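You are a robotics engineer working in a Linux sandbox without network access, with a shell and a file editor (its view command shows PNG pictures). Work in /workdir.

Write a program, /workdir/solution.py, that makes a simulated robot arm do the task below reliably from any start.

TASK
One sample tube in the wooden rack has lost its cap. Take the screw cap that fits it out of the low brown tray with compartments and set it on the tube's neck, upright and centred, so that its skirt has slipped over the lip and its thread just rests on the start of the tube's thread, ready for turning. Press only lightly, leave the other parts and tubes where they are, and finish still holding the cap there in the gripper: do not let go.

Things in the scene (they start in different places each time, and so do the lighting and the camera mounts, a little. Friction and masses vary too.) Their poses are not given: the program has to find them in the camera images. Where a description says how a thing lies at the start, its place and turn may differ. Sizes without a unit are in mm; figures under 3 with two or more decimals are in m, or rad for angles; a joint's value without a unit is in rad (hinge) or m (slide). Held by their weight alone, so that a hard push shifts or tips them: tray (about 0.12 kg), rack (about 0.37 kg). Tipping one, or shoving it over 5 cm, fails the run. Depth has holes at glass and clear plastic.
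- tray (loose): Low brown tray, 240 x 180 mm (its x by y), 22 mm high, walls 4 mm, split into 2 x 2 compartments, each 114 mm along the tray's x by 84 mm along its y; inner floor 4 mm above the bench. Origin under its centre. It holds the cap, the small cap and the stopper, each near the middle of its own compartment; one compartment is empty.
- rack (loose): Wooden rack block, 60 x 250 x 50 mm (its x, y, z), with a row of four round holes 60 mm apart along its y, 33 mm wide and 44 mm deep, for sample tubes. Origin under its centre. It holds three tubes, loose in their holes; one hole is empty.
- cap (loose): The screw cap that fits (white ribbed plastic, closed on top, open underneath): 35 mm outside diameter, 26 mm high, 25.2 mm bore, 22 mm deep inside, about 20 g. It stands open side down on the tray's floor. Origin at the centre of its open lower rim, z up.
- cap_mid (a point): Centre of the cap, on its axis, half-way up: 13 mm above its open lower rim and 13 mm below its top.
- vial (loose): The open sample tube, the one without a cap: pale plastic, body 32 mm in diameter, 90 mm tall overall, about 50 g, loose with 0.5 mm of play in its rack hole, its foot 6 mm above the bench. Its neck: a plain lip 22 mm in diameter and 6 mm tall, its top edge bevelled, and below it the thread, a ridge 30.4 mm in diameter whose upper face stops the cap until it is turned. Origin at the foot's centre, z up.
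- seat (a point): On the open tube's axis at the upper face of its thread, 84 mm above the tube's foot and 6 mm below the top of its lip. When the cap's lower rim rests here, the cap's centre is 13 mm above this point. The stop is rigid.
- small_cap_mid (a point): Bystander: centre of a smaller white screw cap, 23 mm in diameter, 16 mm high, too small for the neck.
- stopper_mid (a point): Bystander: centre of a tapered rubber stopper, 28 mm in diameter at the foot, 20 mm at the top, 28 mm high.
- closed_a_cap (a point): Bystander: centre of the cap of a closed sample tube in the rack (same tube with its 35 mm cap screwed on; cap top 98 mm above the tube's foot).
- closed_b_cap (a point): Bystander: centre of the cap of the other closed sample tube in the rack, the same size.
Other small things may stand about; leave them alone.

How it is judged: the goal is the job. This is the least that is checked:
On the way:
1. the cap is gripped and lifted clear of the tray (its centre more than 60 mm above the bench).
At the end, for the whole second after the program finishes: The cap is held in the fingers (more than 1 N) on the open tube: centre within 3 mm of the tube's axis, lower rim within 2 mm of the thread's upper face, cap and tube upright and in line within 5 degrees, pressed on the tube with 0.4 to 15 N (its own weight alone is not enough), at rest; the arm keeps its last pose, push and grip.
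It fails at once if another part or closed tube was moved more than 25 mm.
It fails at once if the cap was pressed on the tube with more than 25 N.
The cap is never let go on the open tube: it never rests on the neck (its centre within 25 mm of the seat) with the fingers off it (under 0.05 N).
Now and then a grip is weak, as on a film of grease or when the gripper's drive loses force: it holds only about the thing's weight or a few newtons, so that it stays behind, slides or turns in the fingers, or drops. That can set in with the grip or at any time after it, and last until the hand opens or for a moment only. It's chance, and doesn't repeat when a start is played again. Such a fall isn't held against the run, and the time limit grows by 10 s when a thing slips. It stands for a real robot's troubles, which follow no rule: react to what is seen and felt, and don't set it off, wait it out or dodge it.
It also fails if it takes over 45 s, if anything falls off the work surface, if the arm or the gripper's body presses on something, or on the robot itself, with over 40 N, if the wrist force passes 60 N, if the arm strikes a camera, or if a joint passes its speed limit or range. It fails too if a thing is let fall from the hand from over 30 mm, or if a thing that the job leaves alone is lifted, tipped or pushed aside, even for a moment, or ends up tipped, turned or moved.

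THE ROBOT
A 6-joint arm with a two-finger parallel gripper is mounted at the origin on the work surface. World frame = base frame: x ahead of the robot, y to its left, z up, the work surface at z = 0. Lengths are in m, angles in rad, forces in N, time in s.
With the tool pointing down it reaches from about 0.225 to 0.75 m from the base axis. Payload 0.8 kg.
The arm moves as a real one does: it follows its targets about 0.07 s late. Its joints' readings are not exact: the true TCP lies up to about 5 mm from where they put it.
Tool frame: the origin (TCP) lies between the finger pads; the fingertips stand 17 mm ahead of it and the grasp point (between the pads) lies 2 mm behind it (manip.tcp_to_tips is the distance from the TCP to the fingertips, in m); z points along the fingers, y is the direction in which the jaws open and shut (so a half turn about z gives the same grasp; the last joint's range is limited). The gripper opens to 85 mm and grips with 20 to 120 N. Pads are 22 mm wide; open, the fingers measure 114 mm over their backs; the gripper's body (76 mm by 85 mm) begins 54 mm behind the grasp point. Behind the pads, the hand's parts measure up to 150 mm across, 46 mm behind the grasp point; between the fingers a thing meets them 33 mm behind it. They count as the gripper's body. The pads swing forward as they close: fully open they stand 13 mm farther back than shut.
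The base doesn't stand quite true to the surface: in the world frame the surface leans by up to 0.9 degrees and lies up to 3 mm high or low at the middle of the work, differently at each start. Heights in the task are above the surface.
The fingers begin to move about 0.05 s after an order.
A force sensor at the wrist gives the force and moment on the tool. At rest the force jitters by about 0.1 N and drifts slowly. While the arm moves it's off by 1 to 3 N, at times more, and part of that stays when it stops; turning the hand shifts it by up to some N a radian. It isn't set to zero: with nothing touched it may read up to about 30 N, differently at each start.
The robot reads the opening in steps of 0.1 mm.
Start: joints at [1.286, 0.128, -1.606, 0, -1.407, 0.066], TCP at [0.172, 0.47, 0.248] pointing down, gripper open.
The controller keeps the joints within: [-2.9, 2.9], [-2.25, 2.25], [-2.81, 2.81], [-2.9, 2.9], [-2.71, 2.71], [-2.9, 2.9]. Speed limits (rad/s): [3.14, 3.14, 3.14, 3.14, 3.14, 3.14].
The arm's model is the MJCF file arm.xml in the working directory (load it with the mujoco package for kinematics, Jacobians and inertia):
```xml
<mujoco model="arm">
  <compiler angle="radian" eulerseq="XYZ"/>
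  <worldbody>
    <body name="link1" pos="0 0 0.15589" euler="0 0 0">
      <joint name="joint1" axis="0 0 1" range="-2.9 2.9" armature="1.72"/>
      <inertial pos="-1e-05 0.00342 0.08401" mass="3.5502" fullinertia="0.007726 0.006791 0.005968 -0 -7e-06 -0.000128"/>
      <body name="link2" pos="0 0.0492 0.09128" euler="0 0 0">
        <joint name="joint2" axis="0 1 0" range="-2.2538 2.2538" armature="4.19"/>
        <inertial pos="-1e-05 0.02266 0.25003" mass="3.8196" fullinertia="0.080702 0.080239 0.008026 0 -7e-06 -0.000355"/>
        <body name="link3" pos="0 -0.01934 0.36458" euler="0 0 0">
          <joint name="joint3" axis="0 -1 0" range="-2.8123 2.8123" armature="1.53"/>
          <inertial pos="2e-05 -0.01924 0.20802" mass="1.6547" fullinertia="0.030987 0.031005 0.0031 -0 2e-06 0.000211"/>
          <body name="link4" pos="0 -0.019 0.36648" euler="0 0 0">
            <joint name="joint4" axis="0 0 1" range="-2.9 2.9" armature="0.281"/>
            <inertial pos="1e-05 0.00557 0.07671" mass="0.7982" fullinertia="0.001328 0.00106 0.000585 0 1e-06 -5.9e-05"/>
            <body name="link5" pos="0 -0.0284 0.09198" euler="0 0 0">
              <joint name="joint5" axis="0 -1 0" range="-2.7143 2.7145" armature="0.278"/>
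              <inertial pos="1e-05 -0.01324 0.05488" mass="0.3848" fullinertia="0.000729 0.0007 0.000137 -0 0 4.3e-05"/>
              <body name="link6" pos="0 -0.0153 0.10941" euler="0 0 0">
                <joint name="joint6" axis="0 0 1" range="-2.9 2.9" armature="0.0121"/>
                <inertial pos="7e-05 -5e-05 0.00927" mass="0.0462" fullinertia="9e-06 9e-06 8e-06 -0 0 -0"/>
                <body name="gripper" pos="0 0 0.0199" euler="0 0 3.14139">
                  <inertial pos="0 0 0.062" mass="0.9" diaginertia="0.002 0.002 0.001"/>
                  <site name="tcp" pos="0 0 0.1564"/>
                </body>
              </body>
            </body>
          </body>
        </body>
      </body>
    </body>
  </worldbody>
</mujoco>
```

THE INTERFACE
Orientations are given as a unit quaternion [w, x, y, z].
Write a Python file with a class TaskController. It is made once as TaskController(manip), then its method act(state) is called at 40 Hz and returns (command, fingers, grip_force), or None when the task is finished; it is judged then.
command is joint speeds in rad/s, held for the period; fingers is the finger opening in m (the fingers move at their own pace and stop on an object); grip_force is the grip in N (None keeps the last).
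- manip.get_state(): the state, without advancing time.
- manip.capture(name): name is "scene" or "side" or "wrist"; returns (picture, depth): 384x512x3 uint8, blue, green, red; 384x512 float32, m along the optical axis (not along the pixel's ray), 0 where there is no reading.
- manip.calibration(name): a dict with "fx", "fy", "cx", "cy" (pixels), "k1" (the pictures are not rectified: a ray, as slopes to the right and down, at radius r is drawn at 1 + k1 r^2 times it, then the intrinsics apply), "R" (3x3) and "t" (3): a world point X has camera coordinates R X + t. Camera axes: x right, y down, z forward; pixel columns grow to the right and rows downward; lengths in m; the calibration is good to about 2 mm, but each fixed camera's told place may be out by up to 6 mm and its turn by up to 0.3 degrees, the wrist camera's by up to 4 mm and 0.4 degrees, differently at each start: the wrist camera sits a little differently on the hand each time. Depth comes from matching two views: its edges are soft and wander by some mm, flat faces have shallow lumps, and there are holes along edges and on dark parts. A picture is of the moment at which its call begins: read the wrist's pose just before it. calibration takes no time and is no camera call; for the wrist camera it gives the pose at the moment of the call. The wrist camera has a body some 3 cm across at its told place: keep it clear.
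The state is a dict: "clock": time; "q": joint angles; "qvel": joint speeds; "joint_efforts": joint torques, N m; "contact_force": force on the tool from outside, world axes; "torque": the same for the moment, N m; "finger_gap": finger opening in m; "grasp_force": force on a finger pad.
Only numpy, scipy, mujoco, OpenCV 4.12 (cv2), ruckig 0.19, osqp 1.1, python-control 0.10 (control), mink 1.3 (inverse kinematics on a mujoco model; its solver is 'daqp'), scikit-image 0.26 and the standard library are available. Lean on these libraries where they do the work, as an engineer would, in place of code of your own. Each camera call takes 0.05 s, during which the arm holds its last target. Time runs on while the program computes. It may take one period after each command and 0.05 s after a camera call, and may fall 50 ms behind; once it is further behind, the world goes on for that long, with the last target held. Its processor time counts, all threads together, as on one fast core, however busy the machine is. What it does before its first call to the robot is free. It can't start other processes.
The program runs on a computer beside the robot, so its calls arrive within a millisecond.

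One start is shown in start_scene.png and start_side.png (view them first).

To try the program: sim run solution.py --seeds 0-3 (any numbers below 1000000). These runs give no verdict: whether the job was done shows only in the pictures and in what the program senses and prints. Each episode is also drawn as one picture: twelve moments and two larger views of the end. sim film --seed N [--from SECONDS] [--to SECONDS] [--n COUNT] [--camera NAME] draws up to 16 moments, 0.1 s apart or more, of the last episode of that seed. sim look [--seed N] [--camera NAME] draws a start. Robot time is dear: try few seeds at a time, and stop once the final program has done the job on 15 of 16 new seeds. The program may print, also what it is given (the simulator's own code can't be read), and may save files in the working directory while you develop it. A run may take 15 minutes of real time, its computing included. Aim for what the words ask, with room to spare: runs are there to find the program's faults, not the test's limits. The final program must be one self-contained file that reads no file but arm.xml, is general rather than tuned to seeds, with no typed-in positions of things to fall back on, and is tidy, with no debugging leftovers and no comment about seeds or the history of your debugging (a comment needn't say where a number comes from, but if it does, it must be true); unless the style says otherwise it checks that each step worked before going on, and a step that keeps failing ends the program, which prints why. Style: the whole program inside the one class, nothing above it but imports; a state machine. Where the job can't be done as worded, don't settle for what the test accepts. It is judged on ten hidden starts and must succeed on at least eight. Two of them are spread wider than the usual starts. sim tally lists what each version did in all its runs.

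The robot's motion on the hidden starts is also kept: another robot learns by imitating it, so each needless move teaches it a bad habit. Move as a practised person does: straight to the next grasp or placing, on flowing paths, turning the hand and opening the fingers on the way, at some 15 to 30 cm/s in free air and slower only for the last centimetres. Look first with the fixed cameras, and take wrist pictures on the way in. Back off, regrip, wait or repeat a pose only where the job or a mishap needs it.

View /workdir/start_scene.png

View /workdir/start_side.png

```bash
cd /workdir; ls -la; sim --help; sim run --help; sim look --help; sim film --help; nproc; python3 -V; python3 -c "import matplotlib; print(matplotlib.__version__)"
```

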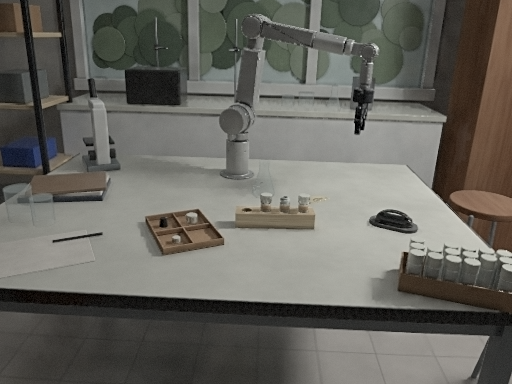

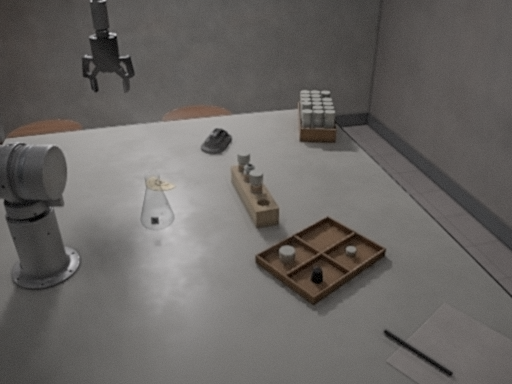

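```text
total 516
drwxr-xr-x  3 agent agent   4096 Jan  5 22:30 .
drwxr-xr-x 23 root  root    4096 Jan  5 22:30 ..
-rw-r--r--  1 agent agent   2066 Jan  1  1970 arm.xml
drwxr-xr-x  2 agent agent   4096 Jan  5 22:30 pics
-rw-r--r--  1 agent agent 261579 Jan  1  1970 start_scene.png
-rw-r--r--  1 agent agent 247935 Jan  1  1970 start_side.png
usage: sim [-h] {run,look,film,tally} ...

positional arguments:
  {run,look,film,tally}

options:
  -h, --help            show this help message and exit
usage: sim run [-h] [--seeds SEEDS] [--film] program

positional arguments:
  program

options:
  -h, --help     show this help message and exit
  --seeds SEEDS
  --film
usage: sim look [-h] [--seed SEED] [--camera CAMERA]

options:
  -h, --help       show this help message and exit
  --seed SEED
  --camera CAMERA
usage: sim film [-h] [--seed SEED] [--from START] [--to STOP] [--n N]
                [--camera CAMERA]

options:
  -h, --help       show this help message and exit
  --seed SEED
  --from START
  --to STOP
  --n N
  --camera CAMERA
4
Python 3.13.15
3.11.2
```

```bash
cd /workdir; mkdir -p data; cat > grab.py <<'E'
import numpy as np, pickle, time, os
class TaskController:
    def __init__(s, m):
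        s.m=m
    def act(s, st):
        d={'st':st}
        for n in ('scene','side','wrist'):
            c=s.m.calibration(n); d[n]=(c,)+tuple(s.m.capture(n))
        for n in ('scene','side'):
            c=s.m.calibration(n); d[n+'2']=(c,)+tuple(s.m.capture(n))
        f='data/g_%d.pkl'%(time.time()*1000)
        pickle.dump(d,open(f,'wb'))
        print(f,os.getcwd(),s.m.tcp_to_tips, st)
        for n in ('scene','side','wrist'):
            c=d[n][0]; print(n,{k:np.round(v,4).tolist() for k,v in c.items()}, -np.array(c['R']).T@c['t'])
        return None
E
sim run grab.py --seeds 0-7; ls data pics
```

```text
seed 0: ran (1.55 s)
  peaks (forces smoothed over 0.04 s; joint_speed as a share of its limit): {'wrist_N': 0.02, 'joint_speed': 0.0}
  printed:
    data/g_1799188570004.pkl /workdir 0.017 {'clock': 0.0, 'q': array([ 1.28568059e+00,  1.28217696e-01, -1.60638598e+00,  1.48371839e-04,
           -1.40698657e+00,  6.58447818e-02]), 'qvel': array([ 0.00020753, -0.00028936, -0.00069575, -0.00056207, -0.00012609,
           -0.00015854]), 'joint_efforts': array([-4.07014702e-04, -1.78382085e+01,  1.38587977e+01, -5.46889054e-01,
           -2.68764264e-02,  1.19457468e-02]), 'contact_force': array([  7.50412279,  14.71834487, -24.67207196]), 'torque': array([ 0.36198178, -0.45139148, -0.15775144]), 'grasp_force': 0.0, 'finger_gap': 0.085359}
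    scene {'fx': 437.5278, 'fy': 437.5278, 'cx': 248.686, 'cy': 190.6486, 'k1': -0.0324, 'R': [[-0.0309, 0.9994, 0.0153], [0.3782, 0.0259, -0.9253], [-0.9252, -0.0228, -0.3788]], 't': [-0.0707, -0.1193, 1.9071]} [1.80739498 0.11723129 0.61314553]
    side {'fx': 469.4296, 'fy': 469.4296, 'cx': 255.8861, 'cy': 191.1601, 'k1': -0.09, 'R': [[0.9655, -0.2603, 0.0051], [-0.1249, -0.4802, -0.8682], [0.2285, 0.8376, -0.4962]], 't': [-0.4846, 0.1706, 1.0047]} [ 0.25964487 -0.88577673  0.64914175]
    wrist {'fx': 342.0661, 'fy': 342.0661, 'cx': 258.7333, 'cy': 192.3191, 'k1': 0.0274, 'R': [[0.9394, -0.3429, -0.0004], [-0.3297, -0.9033, 0.2747], [-0.0945, -0.2579, -0.9615]], 't': [0.0009, 0.4445, 0.515]} [0.19438692 0.53466454 0.3730847 ]
seed 1: ran (1.55 s)
  peaks (forces smoothed over 0.04 s; joint_speed as a share of its limit): {'wrist_N': 0.02, 'joint_speed': 0.0}
  printed:
    data/g_1799188570017.pkl /workdir 0.017 {'clock': 0.0, 'q': array([ 1.28571740e+00,  1.28628237e-01, -1.60642406e+00,  1.30639059e-04,
           -1.40698599e+00,  6.59127795e-02]), 'qvel': array([-7.34086882e-05,  2.02577197e-04, -1.24766232e-03,  5.33846948e-04,
            1.67432919e-03,  6.87238153e-04]), 'joint_efforts': array([ -0.16742402, -15.48325077,  13.92112995,  -0.56130977,
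             0.0274791 ,   0.0277408 ]), 'contact_force': array([  2.27342265, -13.82079662,  -6.35634437]), 'torque': array([-0.14254673,  0.06082319, -0.16330665]), 'grasp_force': 0.0, 'finger_gap': 0.085359}
    scene {'fx': 437.5278, 'fy': 437.5278, 'cx': 248.686, 'cy': 190.6486, 'k1': -0.0324, 'R': [[-0.0095, 0.9999, 0.0082], [0.3493, 0.011, -0.9369], [-0.937, -0.006, -0.3494]], 't': [-0.0887, -0.1151, 1.8973]} [1.81702099 0.1013997  0.55576865]
    side {'fx': 469.4296, 'fy': 469.4296, 'cx': 255.8861, 'cy': 191.1601, 'k1': -0.09, 'R': [[0.9601, -0.2772, -0.0358], [-0.1733, -0.4899, -0.8544], [0.2194, 0.8265, -0.5184]], 't': [-0.4726, 0.197, 1.0053]} [ 0.26737783 -0.86544341  0.67258111]
    wrist {'fx': 342.0661, 'fy': 342.0661, 'cx': 258.7333, 'cy': 192.3191, 'k1': 0.0274, 'R': [[0.9394, -0.3429, -0.0003], [-0.3296, -0.9032, 0.2751], [-0.0946, -0.2583, -0.9614]], 't': [0.0009, 0.4444, 0.515]} [0.1943908  0.53471602 0.37285495]
seed 2: ran (1.55 s)
  peaks (forces smoothed over 0.04 s; joint_speed as a share of its limit): {'wrist_N': 0.03, 'joint_speed': 0.0}
  printed:
    data/g_1799188569991.pkl /workdir 0.017 {'clock': 0.0, 'q': array([ 1.28573785e+00,  1.28636274e-01, -1.60640784e+00,  1.44214604e-04,
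           -1.40700565e+00,  6.59332434e-02]), 'qvel': array([-0.00035105, -0.0003269 ,  0.00069732,  0.00014835,  0.00109608,
           -0.00064501]), 'joint_efforts': array([  0.04142006, -15.79205914,  13.84482424,  -0.54288865,
            -0.0317648 ,  -0.02141013]), 'contact_force': array([ -0.55842269,  -5.43975987, -21.11685075]), 'torque': array([ 0.18488137,  0.28885386, -0.07730992]), 'grasp_force': 0.0, 'finger_gap': 0.085359}
    scene {'fx': 437.5278, 'fy': 437.5278, 'cx': 248.686, 'cy': 190.6486, 'k1': -0.0324, 'R': [[-0.0357, 0.9993, -0.0117], [0.3774, 0.0027, -0.926], [-0.9253, -0.0375, -0.3773]], 't': [-0.05, -0.1339, 1.9195]} [1.82495826 0.12228484 0.59959003]
    side {'fx': 469.4296, 'fy': 469.4296, 'cx': 255.8861, 'cy': 191.1601, 'k1': -0.09, 'R': [[0.961, -0.2764, 0.0112], [-0.1356, -0.5061, -0.8517], [0.2411, 0.817, -0.5239]], 't': [-0.4915, 0.1732, 1.0049]} [ 0.25351452 -0.86919058  0.67949717]
    wrist {'fx': 342.0661, 'fy': 342.0661, 'cx': 258.7333, 'cy': 192.3191, 'k1': 0.0274, 'R': [[0.9394, -0.3429, -0.0003], [-0.3296, -0.9032, 0.2751], [-0.0946, -0.2583, -0.9614]], 't': [0.0009, 0.4445, 0.515]} [0.1943998  0.53471569 0.37285109]
seed 3: ran (1.55 s)
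  peaks (forces smoothed over 0.04 s; joint_speed as a share of its limit): {'wrist_N': 0.02, 'joint_speed': 0.0}
  printed:
    data/g_1799188569878.pkl /workdir 0.017 {'clock': 0.0, 'q': array([ 1.28569962e+00,  1.28630493e-01, -1.60643344e+00,  1.32012283e-04,
           -1.40694450e+00,  6.58992602e-02]), 'qvel': array([-3.44489714e-04,  4.89139803e-04,  2.58120698e-04,  3.90156574e-04,
           -6.75197742e-05, -5.96716542e-04]), 'joint_efforts': array([ 2.20594051e-01, -1.57919758e+01,  1.38467132e+01, -4.83590538e-01,
           -1.17877690e-02, -4.24358333e-03]), 'contact_force': array([ 6.88310253, -0.15325217,  0.39751725]), 'torque': array([-0.00987452, -0.08817719, -0.04047046]), 'grasp_force': 0.0, 'finger_gap': 0.085359}
    scene {'fx': 437.5278, 'fy': 437.5278, 'cx': 248.686, 'cy': 190.6486, 'k1': -0.0324, 'R': [[-0.03, 0.9995, -0.0034], [0.3907, 0.0086, -0.9205], [-0.92, -0.0289, -0.3907]], 't': [-0.0539, -0.1447, 1.9149]} [1.81674378 0.11045189 0.61483757]
    side {'fx': 469.4296, 'fy': 469.4296, 'cx': 255.8861, 'cy': 191.1601, 'k1': -0.09, 'R': [[0.9618, -0.2726, 0.0233], [-0.1168, -0.4863, -0.8659], [0.2474, 0.8301, -0.4996]], 't': [-0.4699, 0.1671, 0.9786]} [ 0.22935131 -0.85927395  0.64461735]
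    wrist {'fx': 342.0661, 'fy': 342.0661, 'cx': 258.7333, 'cy': 192.3191, 'k1': 0.0274, 'R': [[0.9394, -0.343, -0.0003], [-0.3296, -0.9031, 0.2751], [-0.0946, -0.2583, -0.9614]], 't': [0.0009, 0.4445, 0.515]} [0.19441103 0.5347118  0.37285327]
seed 4: ran (1.55 s)
  peaks (forces smoothed over 0.04 s; joint_speed as a share of its limit): {'wrist_N': 0.02, 'joint_speed': 0.0}
  printed:
    data/g_1799188575788.pkl /workdir 0.017 {'clock': 0.0, 'q': array([ 1.28571977e+00,  1.28242986e-01, -1.60641171e+00,  1.68262935e-04,
           -1.40698087e+00,  6.58975176e-02]), 'qvel': array([-2.46868041e-04, -1.12663057e-04, -4.97740016e-04, -1.57089730e-04,
           -4.18157569e-04,  3.77353738e-05]), 'joint_efforts': array([-1.18862680e-01, -1.76795485e+01,  1.39023805e+01, -5.46710722e-01,
           -2.59373634e-02, -1.62699921e-02]), 'contact_force': array([-16.98807926,  -1.30661426,  -5.20430172]), 'torque': array([ 0.02015979,  0.52904598, -0.17675153]), 'grasp_force': 0.0, 'finger_gap': 0.085359}
    scene {'fx': 437.5278, 'fy': 437.5278, 'cx': 248.686, 'cy': 190.6486, 'k1': -0.0324, 'R': [[-0.0265, 0.9996, -0.0115], [0.3517, -0.0014, -0.9361], [-0.9357, -0.0288, -0.3515]], 't': [-0.0845, -0.0921, 1.9219]} [1.82856547 0.1397217  0.58841214]
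    side {'fx': 469.4296, 'fy': 469.4296, 'cx': 255.8861, 'cy': 191.1601, 'k1': -0.09, 'R': [[0.9753, -0.2209, -0.0076], [-0.1214, -0.5063, -0.8538], [0.1847, 0.8336, -0.5206]], 't': [-0.4654, 0.1727, 1.0509]} [ 0.28074702 -0.89131661  0.69100918]
    wrist {'fx': 342.0661, 'fy': 342.0661, 'cx': 258.7333, 'cy': 192.3191, 'k1': 0.0274, 'R': [[0.9394, -0.3429, -0.0004], [-0.3297, -0.9033, 0.2747], [-0.0945, -0.2579, -0.9615]], 't': [0.0009, 0.4445, 0.515]} [0.19437763 0.53466652 0.37308186]
seed 5: ran (1.55 s)
  peaks (forces smoothed over 0.04 s; joint_speed as a share of its limit): {'wrist_N': 0.02, 'joint_speed': 0.0}
  printed:
    data/g_1799188575788.pkl /workdir 0.017 {'clock': 0.0, 'q': array([ 1.28571799e+00,  1.28609895e-01, -1.60642300e+00,  1.04590313e-04,
           -1.40696671e+00,  6.58653331e-02]), 'qvel': array([ 4.69177445e-04,  9.87741546e-04, -4.45641135e-05, -8.55799424e-04,
           -1.97280326e-05,  2.60775643e-04]), 'joint_efforts': array([-1.11937307e-02, -1.58979122e+01,  1.38018362e+01, -5.23954797e-01,
           -6.79016129e-02,  1.38653672e-02]), 'contact_force': array([  3.49092961, -17.35643041,  -3.34927822]), 'torque': array([-1.04478744, -0.35178613,  0.72021465]), 'grasp_force': 0.0, 'finger_gap': 0.085359}
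    scene {'fx': 437.5278, 'fy': 437.5278, 'cx': 248.686, 'cy': 190.6486, 'k1': -0.0324, 'R': [[-0.0357, 0.9988, 0.0331], [0.3652, 0.0439, -0.9299], [-0.9303, -0.0211, -0.3663]], 't': [-0.0573, -0.1131, 1.9075]} [1.81372623 0.10246594 0.59545279]
    side {'fx': 469.4296, 'fy': 469.4296, 'cx': 255.8861, 'cy': 191.1601, 'k1': -0.09, 'R': [[0.9587, -0.2831, -0.0265], [-0.1609, -0.4635, -0.8714], [0.2344, 0.8397, -0.4899]], 't': [-0.4632, 0.2083, 1.0043]} [ 0.2422556  -0.87790941  0.66121433]
    wrist {'fx': 342.0661, 'fy': 342.0661, 'cx': 258.7333, 'cy': 192.3191, 'k1': 0.0274, 'R': [[0.9394, -0.3429, -0.0003], [-0.3296, -0.9032, 0.2751], [-0.0946, -0.2583, -0.9614]], 't': [0.0009, 0.4445, 0.515]} [0.19439979 0.53471579 0.37285144]
seed 6: ran (1.55 s)
  peaks (forces smoothed over 0.04 s; joint_speed as a share of its limit): {'wrist_N': 0.02, 'joint_speed': 0.0}
  printed:
    data/g_1799188575707.pkl /workdir 0.017 {'clock': 0.0, 'q': array([ 1.28568824e+00,  1.28209911e-01, -1.60641942e+00,  1.38772297e-04,
           -1.40702021e+00,  6.59290349e-02]), 'qvel': array([-6.65302027e-04,  6.15013913e-04,  7.61084399e-04, -8.02779436e-04,
           -8.32053554e-04,  9.90900390e-06]), 'joint_efforts': array([-1.69516534e-01, -1.77674640e+01,  1.38890559e+01, -5.24827762e-01,
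            2.05444892e-02,  1.33202552e-02]), 'contact_force': array([-7.80493507, 19.49268019,  2.19431348]), 'torque': array([0.51045743, 0.17879331, 0.13283478]), 'grasp_force': 0.0, 'finger_gap': 0.085359}
    scene {'fx': 437.5278, 'fy': 437.5278, 'cx': 248.686, 'cy': 190.6486, 'k1': -0.0324, 'R': [[-0.021, 0.9998, 0.0055], [0.3659, 0.0128, -0.9306], [-0.9304, -0.0175, -0.3661]], 't': [-0.0801, -0.1151, 1.9076]} [1.81528729 0.11499177 0.59161947]
    side {'fx': 469.4296, 'fy': 469.4296, 'cx': 255.8861, 'cy': 191.1601, 'k1': -0.09, 'R': [[0.9718, -0.2351, 0.0165], [-0.1034, -0.4883, -0.8666], [0.2118, 0.8404, -0.4988]], 't': [-0.4776, 0.178, 1.0187]} [ 0.26678862 -0.88150869  0.67024907]
    wrist {'fx': 342.0661, 'fy': 342.0661, 'cx': 258.7333, 'cy': 192.3191, 'k1': 0.0274, 'R': [[0.9394, -0.3429, -0.0004], [-0.3296, -0.9033, 0.2747], [-0.0945, -0.2579, -0.9615]], 't': [0.0009, 0.4445, 0.515]} [0.19437809 0.53466748 0.37308262]
seed 7: ran (1.55 s)
  peaks (forces smoothed over 0.04 s; joint_speed as a share of its limit): {'wrist_N': 0.02, 'joint_speed': 0.0}
  printed:
    data/g_1799188575801.pkl /workdir 0.017 {'clock': 0.0, 'q': array([ 1.28568050e+00,  1.28638415e-01, -1.60642815e+00,  8.92032484e-05,
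           -1.40697081e+00,  6.58734972e-02]), 'qvel': array([-2.16193397e-04,  1.23360118e-04,  4.33989776e-05,  2.38599514e-04,
            8.96251707e-04, -4.56959980e-04]), 'joint_efforts': array([  0.10089397, -15.83857529,  13.80636756,  -0.46720573,
            -0.06018292,  -0.04137478]), 'contact_force': array([  4.0781816 , -13.70757483,   1.5529985 ]), 'torque': array([-0.28282463, -0.09072588,  0.00205937]), 'grasp_force': 0.0, 'finger_gap': 0.085359}
    scene {'fx': 437.5278, 'fy': 437.5278, 'cx': 248.686, 'cy': 190.6486, 'k1': -0.0324, 'R': [[-0.0162, 0.9998, -0.013], [0.3665, -0.0062, -0.9304], [-0.9303, -0.0199, -0.3663]], 't': [-0.0613, -0.1165, 1.8873]} [1.79741597 0.09813592 0.58216066]
    side {'fx': 469.4296, 'fy': 469.4296, 'cx': 255.8861, 'cy': 191.1601, 'k1': -0.09, 'R': [[0.9629, -0.2688, -0.0221], [-0.154, -0.4808, -0.8632], [0.2214, 0.8346, -0.5044]], 't': [-0.4529, 0.1791, 1.027]} [ 0.23633795 -0.89273231  0.66258322]
    wrist {'fx': 342.0661, 'fy': 342.0661, 'cx': 258.7333, 'cy': 192.3191, 'k1': 0.0274, 'R': [[0.9394, -0.3429, -0.0003], [-0.3296, -0.9032, 0.2751], [-0.0946, -0.2583, -0.9614]], 't': [0.0009, 0.4445, 0.515]} [0.19440012 0.53471668 0.37284888]
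8 run
data:
g_1799188569878.pkl
g_1799188569991.pkl
g_1799188570004.pkl
g_1799188570017.pkl
g_1799188575707.pkl
g_1799188575788.pkl
g_1799188575801.pkl

pics:
```

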